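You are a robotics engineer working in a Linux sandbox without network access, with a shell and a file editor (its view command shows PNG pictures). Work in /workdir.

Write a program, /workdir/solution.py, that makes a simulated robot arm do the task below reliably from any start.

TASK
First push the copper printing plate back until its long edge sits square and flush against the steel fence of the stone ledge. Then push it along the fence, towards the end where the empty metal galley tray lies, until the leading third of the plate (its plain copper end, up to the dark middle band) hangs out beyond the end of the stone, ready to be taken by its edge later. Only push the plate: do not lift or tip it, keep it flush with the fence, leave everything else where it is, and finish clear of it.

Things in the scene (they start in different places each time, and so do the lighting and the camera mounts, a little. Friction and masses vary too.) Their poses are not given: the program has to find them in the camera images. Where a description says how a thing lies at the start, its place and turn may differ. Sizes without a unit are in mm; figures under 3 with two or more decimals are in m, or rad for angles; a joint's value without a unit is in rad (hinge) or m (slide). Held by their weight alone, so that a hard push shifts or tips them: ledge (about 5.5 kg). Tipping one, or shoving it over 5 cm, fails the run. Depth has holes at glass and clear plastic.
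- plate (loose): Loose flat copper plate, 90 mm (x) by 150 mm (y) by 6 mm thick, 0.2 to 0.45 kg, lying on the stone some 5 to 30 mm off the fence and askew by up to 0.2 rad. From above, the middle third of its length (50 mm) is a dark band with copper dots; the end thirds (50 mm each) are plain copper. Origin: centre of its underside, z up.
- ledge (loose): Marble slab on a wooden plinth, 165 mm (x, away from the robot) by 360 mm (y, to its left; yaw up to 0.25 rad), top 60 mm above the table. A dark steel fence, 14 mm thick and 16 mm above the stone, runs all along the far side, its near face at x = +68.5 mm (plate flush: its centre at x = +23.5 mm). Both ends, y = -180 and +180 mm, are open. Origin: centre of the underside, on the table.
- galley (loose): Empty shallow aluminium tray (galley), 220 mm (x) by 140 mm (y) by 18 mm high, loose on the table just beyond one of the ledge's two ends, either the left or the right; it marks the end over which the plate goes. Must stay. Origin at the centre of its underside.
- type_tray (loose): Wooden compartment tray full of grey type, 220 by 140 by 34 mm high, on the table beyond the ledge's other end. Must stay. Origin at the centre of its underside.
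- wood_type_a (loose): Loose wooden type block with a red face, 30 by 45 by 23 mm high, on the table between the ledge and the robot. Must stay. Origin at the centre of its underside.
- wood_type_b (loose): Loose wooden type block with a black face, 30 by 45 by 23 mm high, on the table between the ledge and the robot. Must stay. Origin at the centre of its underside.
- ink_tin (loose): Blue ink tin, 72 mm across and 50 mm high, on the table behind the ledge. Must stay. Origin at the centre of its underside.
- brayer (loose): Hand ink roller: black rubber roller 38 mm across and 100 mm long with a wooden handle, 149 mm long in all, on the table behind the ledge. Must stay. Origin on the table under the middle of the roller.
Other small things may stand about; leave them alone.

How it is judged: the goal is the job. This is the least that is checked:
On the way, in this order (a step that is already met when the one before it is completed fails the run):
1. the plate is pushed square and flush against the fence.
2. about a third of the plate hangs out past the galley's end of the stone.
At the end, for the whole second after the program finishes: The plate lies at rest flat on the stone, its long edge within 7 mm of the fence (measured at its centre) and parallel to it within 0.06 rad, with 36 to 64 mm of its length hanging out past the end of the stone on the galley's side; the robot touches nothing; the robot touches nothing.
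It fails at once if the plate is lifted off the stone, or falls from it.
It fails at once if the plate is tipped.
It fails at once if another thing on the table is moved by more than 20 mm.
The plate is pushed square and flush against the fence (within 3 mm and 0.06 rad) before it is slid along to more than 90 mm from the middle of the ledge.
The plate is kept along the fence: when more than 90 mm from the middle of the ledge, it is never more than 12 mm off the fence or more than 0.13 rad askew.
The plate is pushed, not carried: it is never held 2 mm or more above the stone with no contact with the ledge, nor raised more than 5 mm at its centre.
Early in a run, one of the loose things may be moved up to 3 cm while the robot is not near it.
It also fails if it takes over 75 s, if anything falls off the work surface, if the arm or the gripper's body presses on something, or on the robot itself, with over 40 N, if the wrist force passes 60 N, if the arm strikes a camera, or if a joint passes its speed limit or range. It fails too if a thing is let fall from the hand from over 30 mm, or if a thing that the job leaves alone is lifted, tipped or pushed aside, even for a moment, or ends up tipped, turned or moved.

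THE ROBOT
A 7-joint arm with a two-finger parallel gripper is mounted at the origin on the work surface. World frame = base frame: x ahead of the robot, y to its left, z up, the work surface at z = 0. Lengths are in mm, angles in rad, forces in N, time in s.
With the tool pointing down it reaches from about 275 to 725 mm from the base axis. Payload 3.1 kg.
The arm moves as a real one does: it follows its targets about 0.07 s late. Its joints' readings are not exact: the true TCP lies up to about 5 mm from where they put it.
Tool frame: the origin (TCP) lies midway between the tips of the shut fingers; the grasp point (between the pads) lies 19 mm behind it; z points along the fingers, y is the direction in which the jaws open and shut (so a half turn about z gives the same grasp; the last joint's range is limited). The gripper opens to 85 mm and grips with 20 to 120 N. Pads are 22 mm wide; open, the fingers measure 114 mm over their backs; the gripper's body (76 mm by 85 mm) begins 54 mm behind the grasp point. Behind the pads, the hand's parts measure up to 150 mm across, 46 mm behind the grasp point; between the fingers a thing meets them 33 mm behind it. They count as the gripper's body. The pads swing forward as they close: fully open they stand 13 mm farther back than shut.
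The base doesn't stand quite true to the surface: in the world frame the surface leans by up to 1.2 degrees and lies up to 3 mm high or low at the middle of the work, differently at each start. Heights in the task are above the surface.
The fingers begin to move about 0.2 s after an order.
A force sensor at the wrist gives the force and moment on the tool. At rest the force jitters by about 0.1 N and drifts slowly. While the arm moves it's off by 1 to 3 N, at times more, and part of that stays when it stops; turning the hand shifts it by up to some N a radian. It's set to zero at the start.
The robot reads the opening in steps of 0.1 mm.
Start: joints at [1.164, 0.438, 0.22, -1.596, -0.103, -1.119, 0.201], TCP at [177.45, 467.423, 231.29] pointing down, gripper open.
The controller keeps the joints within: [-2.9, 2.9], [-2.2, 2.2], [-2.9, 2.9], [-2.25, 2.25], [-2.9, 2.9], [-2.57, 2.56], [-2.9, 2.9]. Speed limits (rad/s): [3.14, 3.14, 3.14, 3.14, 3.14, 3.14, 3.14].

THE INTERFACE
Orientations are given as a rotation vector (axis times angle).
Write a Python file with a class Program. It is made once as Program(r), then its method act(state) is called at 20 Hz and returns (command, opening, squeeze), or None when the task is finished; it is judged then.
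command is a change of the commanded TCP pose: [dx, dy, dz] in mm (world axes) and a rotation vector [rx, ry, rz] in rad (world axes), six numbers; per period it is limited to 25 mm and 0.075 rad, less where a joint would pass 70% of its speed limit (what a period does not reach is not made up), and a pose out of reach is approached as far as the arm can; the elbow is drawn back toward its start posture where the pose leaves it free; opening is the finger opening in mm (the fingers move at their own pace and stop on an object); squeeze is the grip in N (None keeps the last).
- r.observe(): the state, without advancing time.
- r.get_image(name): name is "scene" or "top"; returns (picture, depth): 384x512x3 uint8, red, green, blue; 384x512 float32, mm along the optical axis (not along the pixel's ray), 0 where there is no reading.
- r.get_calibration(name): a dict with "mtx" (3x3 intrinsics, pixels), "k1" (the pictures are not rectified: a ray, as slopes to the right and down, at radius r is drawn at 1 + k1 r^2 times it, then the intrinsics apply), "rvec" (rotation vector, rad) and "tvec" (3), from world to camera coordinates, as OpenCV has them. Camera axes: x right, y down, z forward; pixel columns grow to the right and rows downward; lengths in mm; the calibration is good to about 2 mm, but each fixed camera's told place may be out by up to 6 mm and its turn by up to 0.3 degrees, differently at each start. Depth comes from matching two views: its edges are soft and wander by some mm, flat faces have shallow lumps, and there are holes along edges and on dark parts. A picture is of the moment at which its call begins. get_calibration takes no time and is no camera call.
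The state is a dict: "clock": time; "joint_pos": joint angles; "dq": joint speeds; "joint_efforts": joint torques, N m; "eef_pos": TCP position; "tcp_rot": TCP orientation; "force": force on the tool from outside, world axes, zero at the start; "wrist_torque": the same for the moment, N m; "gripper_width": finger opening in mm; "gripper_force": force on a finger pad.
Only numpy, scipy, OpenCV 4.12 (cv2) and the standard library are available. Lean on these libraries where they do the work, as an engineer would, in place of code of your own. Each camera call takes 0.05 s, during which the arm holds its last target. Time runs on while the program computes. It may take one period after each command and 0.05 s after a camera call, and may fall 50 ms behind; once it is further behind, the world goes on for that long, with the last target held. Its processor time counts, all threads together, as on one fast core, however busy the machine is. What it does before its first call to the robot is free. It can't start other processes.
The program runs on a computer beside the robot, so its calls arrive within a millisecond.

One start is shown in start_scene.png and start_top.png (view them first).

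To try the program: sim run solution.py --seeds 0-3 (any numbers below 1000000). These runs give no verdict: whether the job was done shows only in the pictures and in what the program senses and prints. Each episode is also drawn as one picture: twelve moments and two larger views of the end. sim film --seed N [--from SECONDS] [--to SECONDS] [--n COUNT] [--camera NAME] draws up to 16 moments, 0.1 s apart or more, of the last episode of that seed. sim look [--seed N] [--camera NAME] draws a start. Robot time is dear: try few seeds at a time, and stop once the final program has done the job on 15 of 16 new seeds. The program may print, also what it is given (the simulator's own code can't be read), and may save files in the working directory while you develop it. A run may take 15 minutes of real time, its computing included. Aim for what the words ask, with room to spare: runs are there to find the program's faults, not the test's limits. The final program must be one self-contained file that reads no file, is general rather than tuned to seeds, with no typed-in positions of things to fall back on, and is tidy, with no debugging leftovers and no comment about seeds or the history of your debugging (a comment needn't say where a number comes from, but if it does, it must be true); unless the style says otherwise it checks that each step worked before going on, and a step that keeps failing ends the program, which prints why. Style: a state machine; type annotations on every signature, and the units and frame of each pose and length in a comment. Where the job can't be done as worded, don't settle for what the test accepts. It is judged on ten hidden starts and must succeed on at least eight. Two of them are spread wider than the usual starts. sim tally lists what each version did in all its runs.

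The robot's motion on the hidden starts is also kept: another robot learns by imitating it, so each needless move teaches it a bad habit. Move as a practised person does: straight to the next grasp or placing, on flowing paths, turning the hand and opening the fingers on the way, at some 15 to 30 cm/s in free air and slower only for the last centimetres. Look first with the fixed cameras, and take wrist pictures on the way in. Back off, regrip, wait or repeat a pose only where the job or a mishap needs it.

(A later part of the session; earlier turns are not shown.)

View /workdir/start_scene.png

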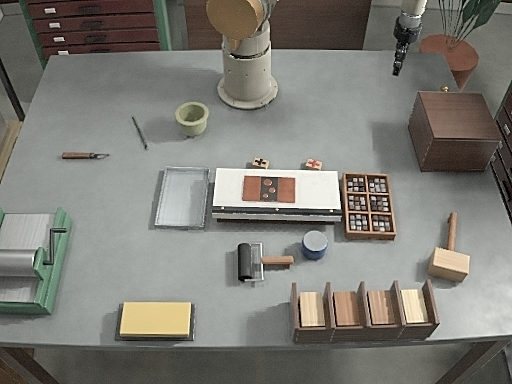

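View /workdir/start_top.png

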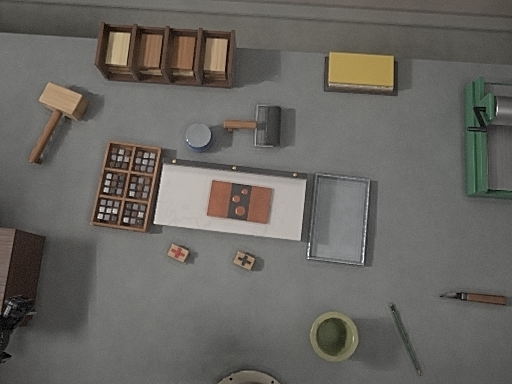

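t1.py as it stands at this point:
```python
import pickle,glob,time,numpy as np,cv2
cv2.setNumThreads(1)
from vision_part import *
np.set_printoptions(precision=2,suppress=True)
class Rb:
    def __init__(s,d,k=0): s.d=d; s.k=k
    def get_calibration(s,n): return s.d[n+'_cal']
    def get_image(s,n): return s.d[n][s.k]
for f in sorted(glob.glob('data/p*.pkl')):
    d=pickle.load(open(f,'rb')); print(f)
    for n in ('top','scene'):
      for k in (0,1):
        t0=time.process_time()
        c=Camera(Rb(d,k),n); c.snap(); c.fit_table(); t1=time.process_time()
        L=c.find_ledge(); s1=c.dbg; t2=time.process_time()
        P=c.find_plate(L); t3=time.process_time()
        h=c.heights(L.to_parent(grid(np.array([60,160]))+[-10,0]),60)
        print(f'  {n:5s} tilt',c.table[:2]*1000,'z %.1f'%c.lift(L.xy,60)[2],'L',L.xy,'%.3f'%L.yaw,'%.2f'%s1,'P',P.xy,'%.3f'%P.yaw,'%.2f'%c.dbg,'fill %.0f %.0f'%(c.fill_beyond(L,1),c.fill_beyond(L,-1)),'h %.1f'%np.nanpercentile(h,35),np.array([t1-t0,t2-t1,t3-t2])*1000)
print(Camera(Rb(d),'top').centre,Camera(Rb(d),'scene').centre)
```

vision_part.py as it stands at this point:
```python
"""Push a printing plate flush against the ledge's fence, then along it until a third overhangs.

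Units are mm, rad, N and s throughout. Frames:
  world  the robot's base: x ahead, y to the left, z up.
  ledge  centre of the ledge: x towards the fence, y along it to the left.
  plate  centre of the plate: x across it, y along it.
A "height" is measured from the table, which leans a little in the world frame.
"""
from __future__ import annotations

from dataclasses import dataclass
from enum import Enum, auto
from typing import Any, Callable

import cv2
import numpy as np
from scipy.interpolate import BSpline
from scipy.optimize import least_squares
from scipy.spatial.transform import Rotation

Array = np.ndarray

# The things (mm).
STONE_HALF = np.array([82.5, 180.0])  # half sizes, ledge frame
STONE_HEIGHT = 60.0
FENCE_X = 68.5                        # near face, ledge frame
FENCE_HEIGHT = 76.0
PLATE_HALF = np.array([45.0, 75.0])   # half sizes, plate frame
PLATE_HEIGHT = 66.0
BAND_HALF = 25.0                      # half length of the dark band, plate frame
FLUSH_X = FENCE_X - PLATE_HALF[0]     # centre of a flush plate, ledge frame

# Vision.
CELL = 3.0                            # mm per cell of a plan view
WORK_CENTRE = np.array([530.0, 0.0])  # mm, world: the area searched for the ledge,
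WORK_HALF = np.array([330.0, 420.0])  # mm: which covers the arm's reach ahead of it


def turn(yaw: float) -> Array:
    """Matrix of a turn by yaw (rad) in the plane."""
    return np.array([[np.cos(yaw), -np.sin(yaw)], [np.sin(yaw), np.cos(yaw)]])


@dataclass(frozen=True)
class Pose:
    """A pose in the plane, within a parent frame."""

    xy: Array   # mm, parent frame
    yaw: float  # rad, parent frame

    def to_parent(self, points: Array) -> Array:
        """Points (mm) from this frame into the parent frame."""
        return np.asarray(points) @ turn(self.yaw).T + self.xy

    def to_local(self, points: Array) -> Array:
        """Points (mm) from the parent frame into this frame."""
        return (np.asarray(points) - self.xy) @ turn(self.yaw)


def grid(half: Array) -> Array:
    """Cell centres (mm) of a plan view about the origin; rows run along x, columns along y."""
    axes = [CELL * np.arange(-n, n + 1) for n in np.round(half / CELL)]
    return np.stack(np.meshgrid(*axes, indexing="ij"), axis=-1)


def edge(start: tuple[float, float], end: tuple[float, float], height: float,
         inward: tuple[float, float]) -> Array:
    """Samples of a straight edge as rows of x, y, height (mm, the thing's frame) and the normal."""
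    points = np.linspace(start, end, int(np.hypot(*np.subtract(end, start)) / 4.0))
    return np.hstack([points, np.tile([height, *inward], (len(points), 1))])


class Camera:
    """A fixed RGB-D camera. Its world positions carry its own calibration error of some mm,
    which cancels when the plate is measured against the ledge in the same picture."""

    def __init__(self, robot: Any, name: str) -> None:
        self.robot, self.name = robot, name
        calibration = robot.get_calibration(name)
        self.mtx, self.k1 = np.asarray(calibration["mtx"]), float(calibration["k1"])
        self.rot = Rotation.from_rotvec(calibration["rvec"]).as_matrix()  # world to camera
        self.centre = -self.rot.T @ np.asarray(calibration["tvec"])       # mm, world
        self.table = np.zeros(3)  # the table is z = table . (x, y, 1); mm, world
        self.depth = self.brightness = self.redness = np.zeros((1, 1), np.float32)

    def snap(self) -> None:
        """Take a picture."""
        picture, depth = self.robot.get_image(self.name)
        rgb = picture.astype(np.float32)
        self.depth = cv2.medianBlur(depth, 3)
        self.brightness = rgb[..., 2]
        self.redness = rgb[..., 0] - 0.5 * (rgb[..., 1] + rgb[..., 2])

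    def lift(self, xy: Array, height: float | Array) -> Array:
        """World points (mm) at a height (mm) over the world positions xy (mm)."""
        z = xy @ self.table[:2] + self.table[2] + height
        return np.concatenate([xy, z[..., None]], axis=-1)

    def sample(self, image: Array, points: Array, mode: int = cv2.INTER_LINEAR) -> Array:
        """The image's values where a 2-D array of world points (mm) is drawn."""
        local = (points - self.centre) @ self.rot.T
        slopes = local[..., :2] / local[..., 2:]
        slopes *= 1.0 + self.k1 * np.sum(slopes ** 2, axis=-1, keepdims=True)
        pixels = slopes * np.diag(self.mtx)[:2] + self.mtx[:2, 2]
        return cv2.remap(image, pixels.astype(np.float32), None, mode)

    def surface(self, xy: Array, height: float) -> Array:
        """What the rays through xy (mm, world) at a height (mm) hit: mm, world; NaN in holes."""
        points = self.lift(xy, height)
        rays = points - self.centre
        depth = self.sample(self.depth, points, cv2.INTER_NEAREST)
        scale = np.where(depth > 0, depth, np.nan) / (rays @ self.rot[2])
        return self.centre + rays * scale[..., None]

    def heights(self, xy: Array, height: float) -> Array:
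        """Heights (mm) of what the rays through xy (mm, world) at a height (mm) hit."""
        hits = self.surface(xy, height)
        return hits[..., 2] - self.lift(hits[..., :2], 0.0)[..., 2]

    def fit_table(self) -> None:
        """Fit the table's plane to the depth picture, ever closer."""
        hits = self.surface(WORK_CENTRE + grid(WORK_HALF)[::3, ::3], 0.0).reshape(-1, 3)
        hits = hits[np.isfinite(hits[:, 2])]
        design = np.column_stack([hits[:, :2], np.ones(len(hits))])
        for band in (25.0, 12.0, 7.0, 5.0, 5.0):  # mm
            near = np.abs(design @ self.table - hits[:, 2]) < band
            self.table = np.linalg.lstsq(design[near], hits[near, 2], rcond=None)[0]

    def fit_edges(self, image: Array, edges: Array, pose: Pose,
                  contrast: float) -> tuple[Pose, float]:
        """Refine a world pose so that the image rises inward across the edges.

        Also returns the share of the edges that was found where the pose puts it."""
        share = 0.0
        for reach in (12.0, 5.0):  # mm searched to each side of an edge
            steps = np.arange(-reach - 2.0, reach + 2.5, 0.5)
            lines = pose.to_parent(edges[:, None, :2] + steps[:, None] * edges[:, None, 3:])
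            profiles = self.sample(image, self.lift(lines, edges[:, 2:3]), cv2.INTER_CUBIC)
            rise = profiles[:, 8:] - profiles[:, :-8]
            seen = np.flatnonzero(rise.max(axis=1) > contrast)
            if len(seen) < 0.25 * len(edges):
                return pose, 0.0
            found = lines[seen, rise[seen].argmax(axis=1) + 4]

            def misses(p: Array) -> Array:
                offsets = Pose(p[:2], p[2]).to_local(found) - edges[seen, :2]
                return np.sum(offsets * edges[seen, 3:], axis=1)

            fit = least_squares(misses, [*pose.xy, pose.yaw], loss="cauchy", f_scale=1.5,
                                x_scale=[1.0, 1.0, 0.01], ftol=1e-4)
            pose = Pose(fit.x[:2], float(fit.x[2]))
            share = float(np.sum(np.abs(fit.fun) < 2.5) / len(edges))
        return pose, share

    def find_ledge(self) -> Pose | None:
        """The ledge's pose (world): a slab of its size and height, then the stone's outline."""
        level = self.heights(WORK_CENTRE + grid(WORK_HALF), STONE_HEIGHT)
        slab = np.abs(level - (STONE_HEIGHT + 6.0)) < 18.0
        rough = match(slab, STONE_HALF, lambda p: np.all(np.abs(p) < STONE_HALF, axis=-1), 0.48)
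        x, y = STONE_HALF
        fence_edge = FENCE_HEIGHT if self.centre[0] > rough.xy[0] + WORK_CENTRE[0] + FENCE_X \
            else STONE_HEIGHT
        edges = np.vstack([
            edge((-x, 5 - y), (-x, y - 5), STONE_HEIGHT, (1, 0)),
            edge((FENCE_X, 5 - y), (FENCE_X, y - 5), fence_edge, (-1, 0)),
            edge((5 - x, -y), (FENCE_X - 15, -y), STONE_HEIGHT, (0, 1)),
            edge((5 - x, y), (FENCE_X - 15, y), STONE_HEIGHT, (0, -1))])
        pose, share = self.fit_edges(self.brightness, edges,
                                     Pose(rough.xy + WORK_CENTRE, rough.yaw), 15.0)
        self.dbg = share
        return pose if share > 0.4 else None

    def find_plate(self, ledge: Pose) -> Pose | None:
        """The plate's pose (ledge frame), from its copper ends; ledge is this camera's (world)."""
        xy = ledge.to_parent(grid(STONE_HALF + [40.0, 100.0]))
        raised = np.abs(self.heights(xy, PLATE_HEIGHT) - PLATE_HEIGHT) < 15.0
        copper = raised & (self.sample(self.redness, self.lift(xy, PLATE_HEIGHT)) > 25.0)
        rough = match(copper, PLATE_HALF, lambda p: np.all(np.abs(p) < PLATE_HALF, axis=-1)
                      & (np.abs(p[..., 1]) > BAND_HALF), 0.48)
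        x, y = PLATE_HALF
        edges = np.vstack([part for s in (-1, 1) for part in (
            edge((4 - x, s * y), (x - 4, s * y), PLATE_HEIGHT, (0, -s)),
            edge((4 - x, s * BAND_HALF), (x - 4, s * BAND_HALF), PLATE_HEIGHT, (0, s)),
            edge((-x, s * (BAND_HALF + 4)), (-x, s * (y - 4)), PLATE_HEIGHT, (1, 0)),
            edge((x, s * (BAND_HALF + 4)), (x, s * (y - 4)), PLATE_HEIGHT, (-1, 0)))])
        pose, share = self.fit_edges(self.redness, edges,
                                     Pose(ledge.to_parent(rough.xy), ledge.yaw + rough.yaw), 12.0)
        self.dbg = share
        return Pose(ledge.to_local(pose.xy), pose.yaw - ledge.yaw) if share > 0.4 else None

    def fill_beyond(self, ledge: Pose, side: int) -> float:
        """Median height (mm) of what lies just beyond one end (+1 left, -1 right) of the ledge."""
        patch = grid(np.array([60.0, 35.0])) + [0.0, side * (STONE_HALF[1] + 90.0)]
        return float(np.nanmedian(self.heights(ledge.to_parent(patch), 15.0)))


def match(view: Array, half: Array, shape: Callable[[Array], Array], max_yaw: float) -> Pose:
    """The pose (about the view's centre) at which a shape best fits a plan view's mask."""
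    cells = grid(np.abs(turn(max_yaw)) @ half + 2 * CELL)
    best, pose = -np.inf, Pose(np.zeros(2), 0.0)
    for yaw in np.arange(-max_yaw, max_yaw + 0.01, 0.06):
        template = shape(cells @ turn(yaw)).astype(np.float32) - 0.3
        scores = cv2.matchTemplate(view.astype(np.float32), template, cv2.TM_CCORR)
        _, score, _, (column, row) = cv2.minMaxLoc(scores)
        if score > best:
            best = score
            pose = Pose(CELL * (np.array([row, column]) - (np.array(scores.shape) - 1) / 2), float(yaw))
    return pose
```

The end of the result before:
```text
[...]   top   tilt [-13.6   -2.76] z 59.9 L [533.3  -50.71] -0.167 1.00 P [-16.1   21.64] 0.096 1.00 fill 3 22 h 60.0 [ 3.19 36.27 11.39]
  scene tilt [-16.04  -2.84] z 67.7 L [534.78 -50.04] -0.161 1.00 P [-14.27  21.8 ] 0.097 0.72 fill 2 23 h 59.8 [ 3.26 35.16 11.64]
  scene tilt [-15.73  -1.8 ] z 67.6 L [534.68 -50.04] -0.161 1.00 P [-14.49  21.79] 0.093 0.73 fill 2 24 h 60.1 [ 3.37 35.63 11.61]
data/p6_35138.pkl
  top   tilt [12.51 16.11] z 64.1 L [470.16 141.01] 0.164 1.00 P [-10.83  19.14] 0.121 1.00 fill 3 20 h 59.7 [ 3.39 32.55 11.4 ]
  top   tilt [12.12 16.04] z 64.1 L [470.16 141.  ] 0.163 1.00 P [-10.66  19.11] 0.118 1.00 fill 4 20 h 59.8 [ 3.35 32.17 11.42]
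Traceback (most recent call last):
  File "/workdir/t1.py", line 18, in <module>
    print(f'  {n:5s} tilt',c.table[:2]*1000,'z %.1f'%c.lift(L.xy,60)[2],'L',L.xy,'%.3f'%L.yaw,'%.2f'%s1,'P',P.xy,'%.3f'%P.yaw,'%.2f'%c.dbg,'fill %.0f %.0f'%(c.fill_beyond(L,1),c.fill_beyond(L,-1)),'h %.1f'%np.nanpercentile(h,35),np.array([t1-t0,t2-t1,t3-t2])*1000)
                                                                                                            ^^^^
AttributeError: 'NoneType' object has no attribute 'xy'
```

```bash
cd /workdir; cat > t2.py <<'E'
exec(open('t1.py').read().split('for f in')[0])
out=[]
for f,n in (('p6_35138','scene'),('p3_50634','scene'),('p5_29543','scene'),('p4_53831','top')):
    d=pickle.load(open(f'data/{f}.pkl','rb'))
    c=Camera(Rb(d),n); c.snap(); c.fit_table(); L=c.find_ledge(); P=c.find_plate(L); print(L,P,c.dbg,c.centre)
    xy=L.to_parent(grid(np.array([130,240])*4)/4)
    im=c.sample(d[n][0][0],c.lift(xy,66),cv2.INTER_CUBIC)[...,::-1]
    red=c.sample(c.redness,c.lift(xy,66),cv2.INTER_CUBIC)
    out.append(np.hstack([im,cv2.applyColorMap(np.clip(red*2+40,0,255).astype('u1'),cv2.COLORMAP_TURBO)]))
cv2.imwrite('x.png',np.vstack(out))
E
python3 t2.py
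```

View /workdir/x.png

```text
Pose(xy=array([469.26, 146.16]), yaw=0.15874775956887455) None 0.0 [1351.8   -36.21 1171.9 ]
Pose(xy=array([544.11,  84.64]), yaw=-0.22280670338509762) Pose(xy=array([ -5.07, -31.8 ]), yaw=0.09212252174491886) 0.6833333333333333 [1383.62  -10.4  1190.47]
Pose(xy=array([534.78, -50.04]), yaw=-0.16081973915745293) Pose(xy=array([-14.27,  21.8 ]), yaw=0.09714683953754068) 0.725 [1398.54   19.93 1182.16]
Pose(xy=array([499.88,  54.77]), yaw=-0.2314801269266802) Pose(xy=array([-2.74, 64.86]), yaw=-0.06603862729014051) 0.9916666666666667 [ 281.93    0.39 1284.05]
```

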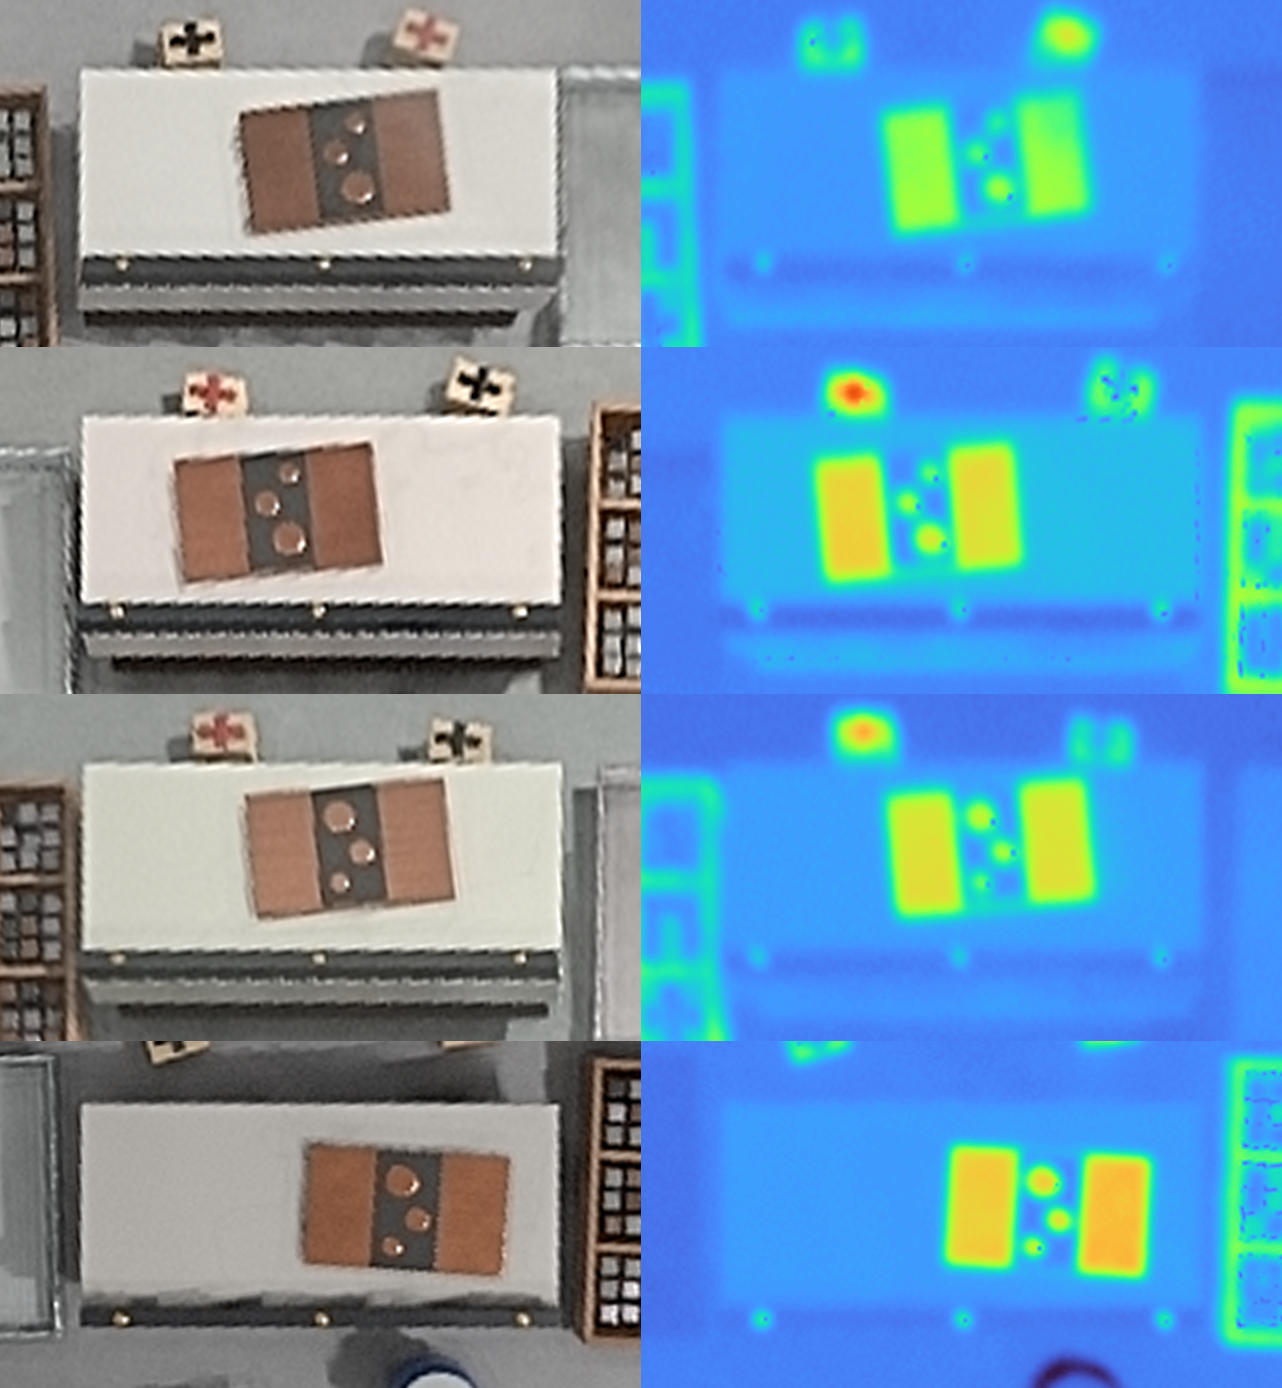

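```bash
cd /workdir; python3 - <<'E'
s=open('vision_part.py').read()
s=s.replace("""        self.redness = rgb[..., 0] - 0.5 * (rgb[..., 1] + rgb[..., 2])
""","""        self.redness = cv2.GaussianBlur(rgb[..., 0] - 0.5 * (rgb[..., 1] + rgb[..., 2]), (0, 0), 0.7)
""")
s=s.replace("""        copper = raised & (self.sample(self.redness, self.lift(xy, PLATE_HEIGHT)) > 25.0)
""","""        redness = self.sample(self.redness, self.lift(xy, PLATE_HEIGHT))
        if not raised.any():
            return None
        low, high = np.percentile(redness[raised], [40, 95])
        copper = raised & (redness > (low + high) / 2)
""")
s=s.replace("""            edge((-x, s * (BAND_HALF + 4)), (-x, s * (y - 4)), PLATE_HEIGHT, (1, 0)),
            edge((x, s * (BAND_HALF + 4)), (x, s * (y - 4)), PLATE_HEIGHT, (-1, 0)))])""","""            edge((-x, s * (BAND_HALF + 4)), (-x, s * (y - 4)), PLATE_HEIGHT, (1, 0)))])""")
s=s.replace("ledge.yaw + rough.yaw), 12.0)","ledge.yaw + rough.yaw), max(3.0, 0.12 * (high - low)))")
s=s.replace("(4 - x, s * y), (x - 4, s * y)","(4 - x, s * y), (x - 12, s * y)").replace("(x - 4, s * BAND_HALF)","(x - 12, s * BAND_HALF)")
open('vision_part.py','w').write(s)
E
OMP_NUM_THREADS=1 python3 t1.py | cut -c1-125
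cat > exp1.py <<'E'
exec(open('/workdir/vision_part.py').read().replace('@dataclass(frozen=True)','').replace("    xy: Array   # mm, parent frame\n    yaw: float  # rad, parent frame\n","    def __init__(s,xy,yaw): s.xy=xy; s.yaw=yaw\n"))
import pickle
class Program:
    def __init__(s,r):
        s.r=r; s.g=None; s.log=[]; s.pics=[]; s.tag=''
    def act(s,st):
        s.st=st
        if s.g is None: s.g=s.run()
        try: p,R=next(s.g)
        except StopIteration:
            pickle.dump((s.log,s.pics,s.L,s.cams[1].table,s.r.get_calibration('scene')),open('/workdir/exp1.pkl','wb')); return None
        s.log.append((s.tag,p.copy(),R.as_rotvec(),st))
        c=np.r_[p-s.p,(R*s.R.inv()).as_rotvec()]; s.p=p.copy(); s.R=R
        return c,40,None
    def line(s,q,v,R=None,stop=None,smooth=True):
        p0=s.p.copy(); R0=s.R; n=max(2,int(np.linalg.norm(q-p0)/v*20))
        for i in range(1,n+1):
            if stop and stop(): return
            u=i/n
            if smooth: u=u*u*(3-2*u)
            yield p0+(q-p0)*u, (R0 if R is None else Rotation.from_rotvec(u*(R*R0.inv()).as_rotvec())*R0)
    def wait(s,n):
        for i in range(n): yield s.p,s.R
    def pic(s):
        s.pics.append((s.tag,s.st,s.r.get_image('scene'),s.r.get_image('top')))
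    def run(s):
        s.p=np.array(s.st['eef_pos']); s.R=Rotation.from_rotvec(s.st['tcp_rot'])
        s.cams=[Camera(s.r,n) for n in('top','scene')]; Ls=[];Ps=[]
        for c in s.cams:
            c.snap(); c.fit_table(); Ls.append(c.find_ledge()); Ps.append(c.find_plate(Ls[-1]))
        L=Pose((Ls[0].xy+Ls[1].xy)/2,(Ls[0].yaw+Ls[1].yaw)/2); P=Ps[0]; T=(s.cams[0].table+s.cams[1].table)/2; s.L=(L.xy,L.yaw,T,P.xy,P.yaw)
        side=1 if s.cams[0].fill_beyond(L,1)<s.cams[0].fill_beyond(L,-1) else -1
        def W(x,y,h):
            q=L.to_parent([x,y]); return np.r_[q,q@T[:2]+T[2]+60+h]
        R=Rotation.from_euler('z',L.yaw)*Rotation.from_euler('x',np.pi)
        x0=P.xy[0]-45-11-12; y0=P.xy[1]
        s.tag='app'; yield from s.line(W(x0,y0,80),200,R)
        yield from s.line(W(x0,y0,12),80)
        s.tag='w'; yield from s.wait(10); s.pic()
        f0=s.st['force'].copy(); s.tag='down'
        yield from s.line(W(x0,y0,-16),10,stop=lambda:s.st['force'][2]-f0[2]>5,smooth=False)
        s.tag='w'; yield from s.wait(6)
        h=s.st['eef_pos'][2]-W(x0,y0,0)[2]+2.5+(s.p[2]-s.st['eef_pos'][2])*0+ (s.log[-1][1][2]-s.log[-1][1][2])
        print('h',h, s.p-s.st['eef_pos'])
        off=[l for l in s.log if l[0]=='down'][5]; off=off[1][2]-off[3]['eef_pos'][2]+1.0
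        h+=off
        s.tag='up'; yield from s.line(W(x0,y0,h),10)
        s.tag='w'; yield from s.wait(6)
        f0=s.st['force'].copy(); s.tag='push'; ex=np.r_[turn(L.yaw)[:,0],0]
        yield from s.line(W(-32.5-12,y0,h),30,stop=lambda:(f0-s.st['force'])@ex>7,smooth=False)
        yield from s.line(W(-32.5+12,y0,h),10,stop=lambda:(f0-s.st['force'])@ex>7,smooth=False)
        s.tag='w'; yield from s.wait(6); s.pic()
        xf=L.to_local(s.p[:2])[0]; print('xf',xf)
        s.tag='round'; yield from s.line(W(xf-10,y0,h+15),40)
        yield from s.line(W(xf+40,y0-side*118,h+15),120)
        yield from s.line(W(xf+40,y0-side*118,h),40)
        s.pic()
        s.tag='slide'; yield from s.line(W(xf+40,side*(155-75-28),h),50)
        s.tag='w'; yield from s.wait(6); s.pic()
        s.tag='ret'; yield from s.line(W(xf+40,side*(155-75-40),h+60),80)
        s.pic()
E
sim run exp1.py --seeds 0
```

```text
data/p0_10219.pkl
  top   tilt [19.23  2.77] z 57.9 L [490.33 -18.11] -0.171 0.97 P [-15.84  47.35] -0.035 0.99 fill 3 20 h 59.6 [ 9.75 49.08 1
  top   tilt [18.85  2.73] z 58.0 L [490.4  -18.16] -0.171 1.00 P [-16.17  47.4 ] -0.037 0.99 fill 3 20 h 60.0 [ 6.69 53.39 1
  scene tilt [20.82  4.43] z 53.8 L [490.71 -15.32] -0.169 0.98 P [-15.5   47.31] -0.039 0.98 fill 3 24 h 60.7 [ 4.78 50.5  1
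  scene tilt [21.5  4.8] z 53.8 L [490.73 -15.36] -0.170 0.99 P [-15.62  47.19] -0.037 0.97 fill 3 24 h 60.5 [ 4.27 41.9  13.
data/p1_9729.pkl
  top   tilt [-0.67 11.96] z 62.9 L [581.    15.63] 0.111 0.99 P [-2.15 73.81] 0.120 1.00 fill 22 3 h 59.6 [ 5.46 43.25 13.06
  top   tilt [-0.36 11.98] z 62.9 L [580.97  15.67] 0.111 1.00 P [-2.19 73.77] 0.119 1.00 fill 21 2 h 59.5 [ 4.39 44.03 18.18
  scene tilt [-4.02 13.82] z 68.7 L [570.74  16.99] 0.113 1.00 P [-2.64 73.54] 0.115 0.96 fill 24 3 h 60.5 [ 5.04 45.43 12.99
  scene tilt [-4.02 14.27] z 68.8 L [570.78  16.97] 0.112 1.00 P [-2.69 73.56] 0.119 0.97 fill 24 3 h 60.2 [ 4.99 42.39 12.65
data/p2_33509.pkl
  top   tilt [-19.31   4.9 ] z 57.0 L [468.01  80.26] -0.044 1.00 P [-16.47 -36.89] -0.144 0.99 fill 3 19 h 59.8 [ 4.98 40.16
  top   tilt [-18.77   4.97] z 56.9 L [468.03  80.29] -0.044 1.00 P [-16.31 -36.85] -0.143 1.00 fill 3 19 h 59.9 [ 4.45 38.47
  scene tilt [-15.6    3.16] z 54.7 L [472.54  72.75] -0.047 1.00 P [-15.71 -37.37] -0.139 1.00 fill 3 22 h 59.5 [ 4.4  36.22
  scene tilt [-16.83   3.17] z 54.7 L [472.62  72.76] -0.047 1.00 P [-15.58 -37.43] -0.141 0.98 fill 3 23 h 59.3 [ 4.68 37.96
data/p3_50634.pkl
  top   tilt [ 6.74 13.99] z 64.6 L [551.97  78.64] -0.222 0.97 P [ -6.68 -31.21] 0.090 1.00 fill 20 3 h 59.6 [ 5.69 40.11 13
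  top   tilt [ 6.76 14.38] z 64.5 L [552.01  78.61] -0.222 0.99 P [ -6.58 -31.31] 0.090 1.00 fill 21 3 h 59.8 [ 4.44 40.89 13
  scene tilt [ 2.87 18.88] z 56.4 L [544.11  84.64] -0.223 1.00 P [ -6.6  -31.92] 0.095 0.98 fill 20 4 h 59.2 [ 4.54 42.27 12
  scene tilt [ 3.38 19.11] z 56.2 L [544.01  84.63] -0.223 1.00 P [ -6.66 -31.89] 0.094 0.96 fill 20 5 h 59.7 [ 4.17 38.89 12
data/p4_53831.pkl
  top   tilt [-0.97 17.49] z 58.6 L [499.88  54.77] -0.231 0.84 P [-2.32 64.77] -0.065 1.00 fill 20 5 h 59.8 [ 4.62 36.05 12.
  top   tilt [-1.12 17.33] z 58.7 L [499.83  54.75] -0.231 0.85 P [-2.12 64.78] -0.064 0.99 fill 21 4 h 60.0 [ 4.48 34.64 12.
  scene tilt [-4.73 15.3 ] z 61.2 L [501.08  51.14] -0.225 0.99 P [-3.09 64.25] -0.062 1.00 fill 22 4 h 59.6 [ 4.31 39.29 12.
  scene tilt [-4.5  14.86] z 61.0 L [500.89  51.16] -0.224 0.99 P [-3.   64.11] -0.063 0.98 fill 22 3 h 59.7 [ 4.5  37.61 12.
data/p5_29543.pkl
  top   tilt [-13.49  -3.3 ] z 59.9 L [533.3  -50.71] -0.167 1.00 P [-15.7   21.58] 0.095 0.99 fill 4 21 h 59.9 [ 7.87 57.17 
  top   tilt [-13.6   -2.76] z 59.9 L [533.3  -50.71] -0.167 1.00 P [-15.51  21.6 ] 0.098 0.99 fill 3 22 h 60.0 [ 6.14 57.17 
  scene tilt [-16.04  -2.84] z 67.7 L [534.78 -50.04] -0.161 1.00 P [-15.4   21.64] 0.088 0.99 fill 2 23 h 59.8 [ 5.8  55.7  
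  scene tilt [-15.73  -1.8 ] z 67.6 L [534.68 -50.04] -0.161 1.00 P [-15.25  21.75] 0.091 0.99 fill 2 24 h 60.1 [ 6.1  57.13 
data/p6_35138.pkl
  top   tilt [12.51 16.11] z 64.1 L [470.16 141.01] 0.164 1.00 P [-10.15  19.13] 0.120 1.00 fill 3 20 h 59.7 [ 6.29 53.28 18.
  top   tilt [12.12 16.04] z 64.1 L [470.16 141.  ] 0.163 1.00 P [-10.06  19.05] 0.119 1.00 fill 4 20 h 59.8 [ 5.93 49.4  17.
  scene tilt [ 5.03 18.91] z 66.2 L [469.26 146.16] 0.159 1.00 P [-9.36 19.24] 0.110 0.91 fill 3 22 h 59.4 [ 5.96 50.85 19.08
  scene tilt [ 5.36 18.59] z 66.1 L [469.16 146.2 ] 0.159 1.00 P [-9.53 18.98] 0.115 0.91 fill 3 21 h 59.8 [ 6.38 50.14 18.61
data/p7_12573.pkl
  top   tilt [-14.37  -0.65] z 60.5 L [522.73 108.62] -0.080 0.87 P [-18.12 -20.4 ] -0.072 1.00 fill 20 3 h 60.3 [ 6.91 51.46
  top   tilt [-13.87  -1.13] z 60.5 L [522.75 108.67] -0.080 0.87 P [-18.31 -20.54] -0.069 1.00 fill 20 3 h 60.4 [ 5.83 47.93
  scene tilt [-13.02   5.1 ] z 63.1 L [529.05 109.89] -0.083 1.00 P [-18.81 -20.82] -0.065 1.00 fill 19 3 h 59.7 [ 6.09 49.54
  scene tilt [-13.39   4.62] z 63.1 L [529.12 109.81] -0.083 1.00 P [-18.71 -20.7 ] -0.069 1.00 fill 20 4 h 59.8 [ 6.14 52.68
[ 327.01   -8.02 1292.75] [1387.13  -10.   1185.48]
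seed 0: ran (19.4 s)
  peaks (forces smoothed over 0.04 s; joint_speed as a share of its limit): {'wrist_N': 35.46, 'joint_speed': 0.19}
  printed:
    h -0.37602016998882704 [-1.37883762 -0.72040922 -4.62397983]
    xf -24.999999999999957
seed 0 drawn, picture: /workdir/pics/film_9_0.png
1 run
```

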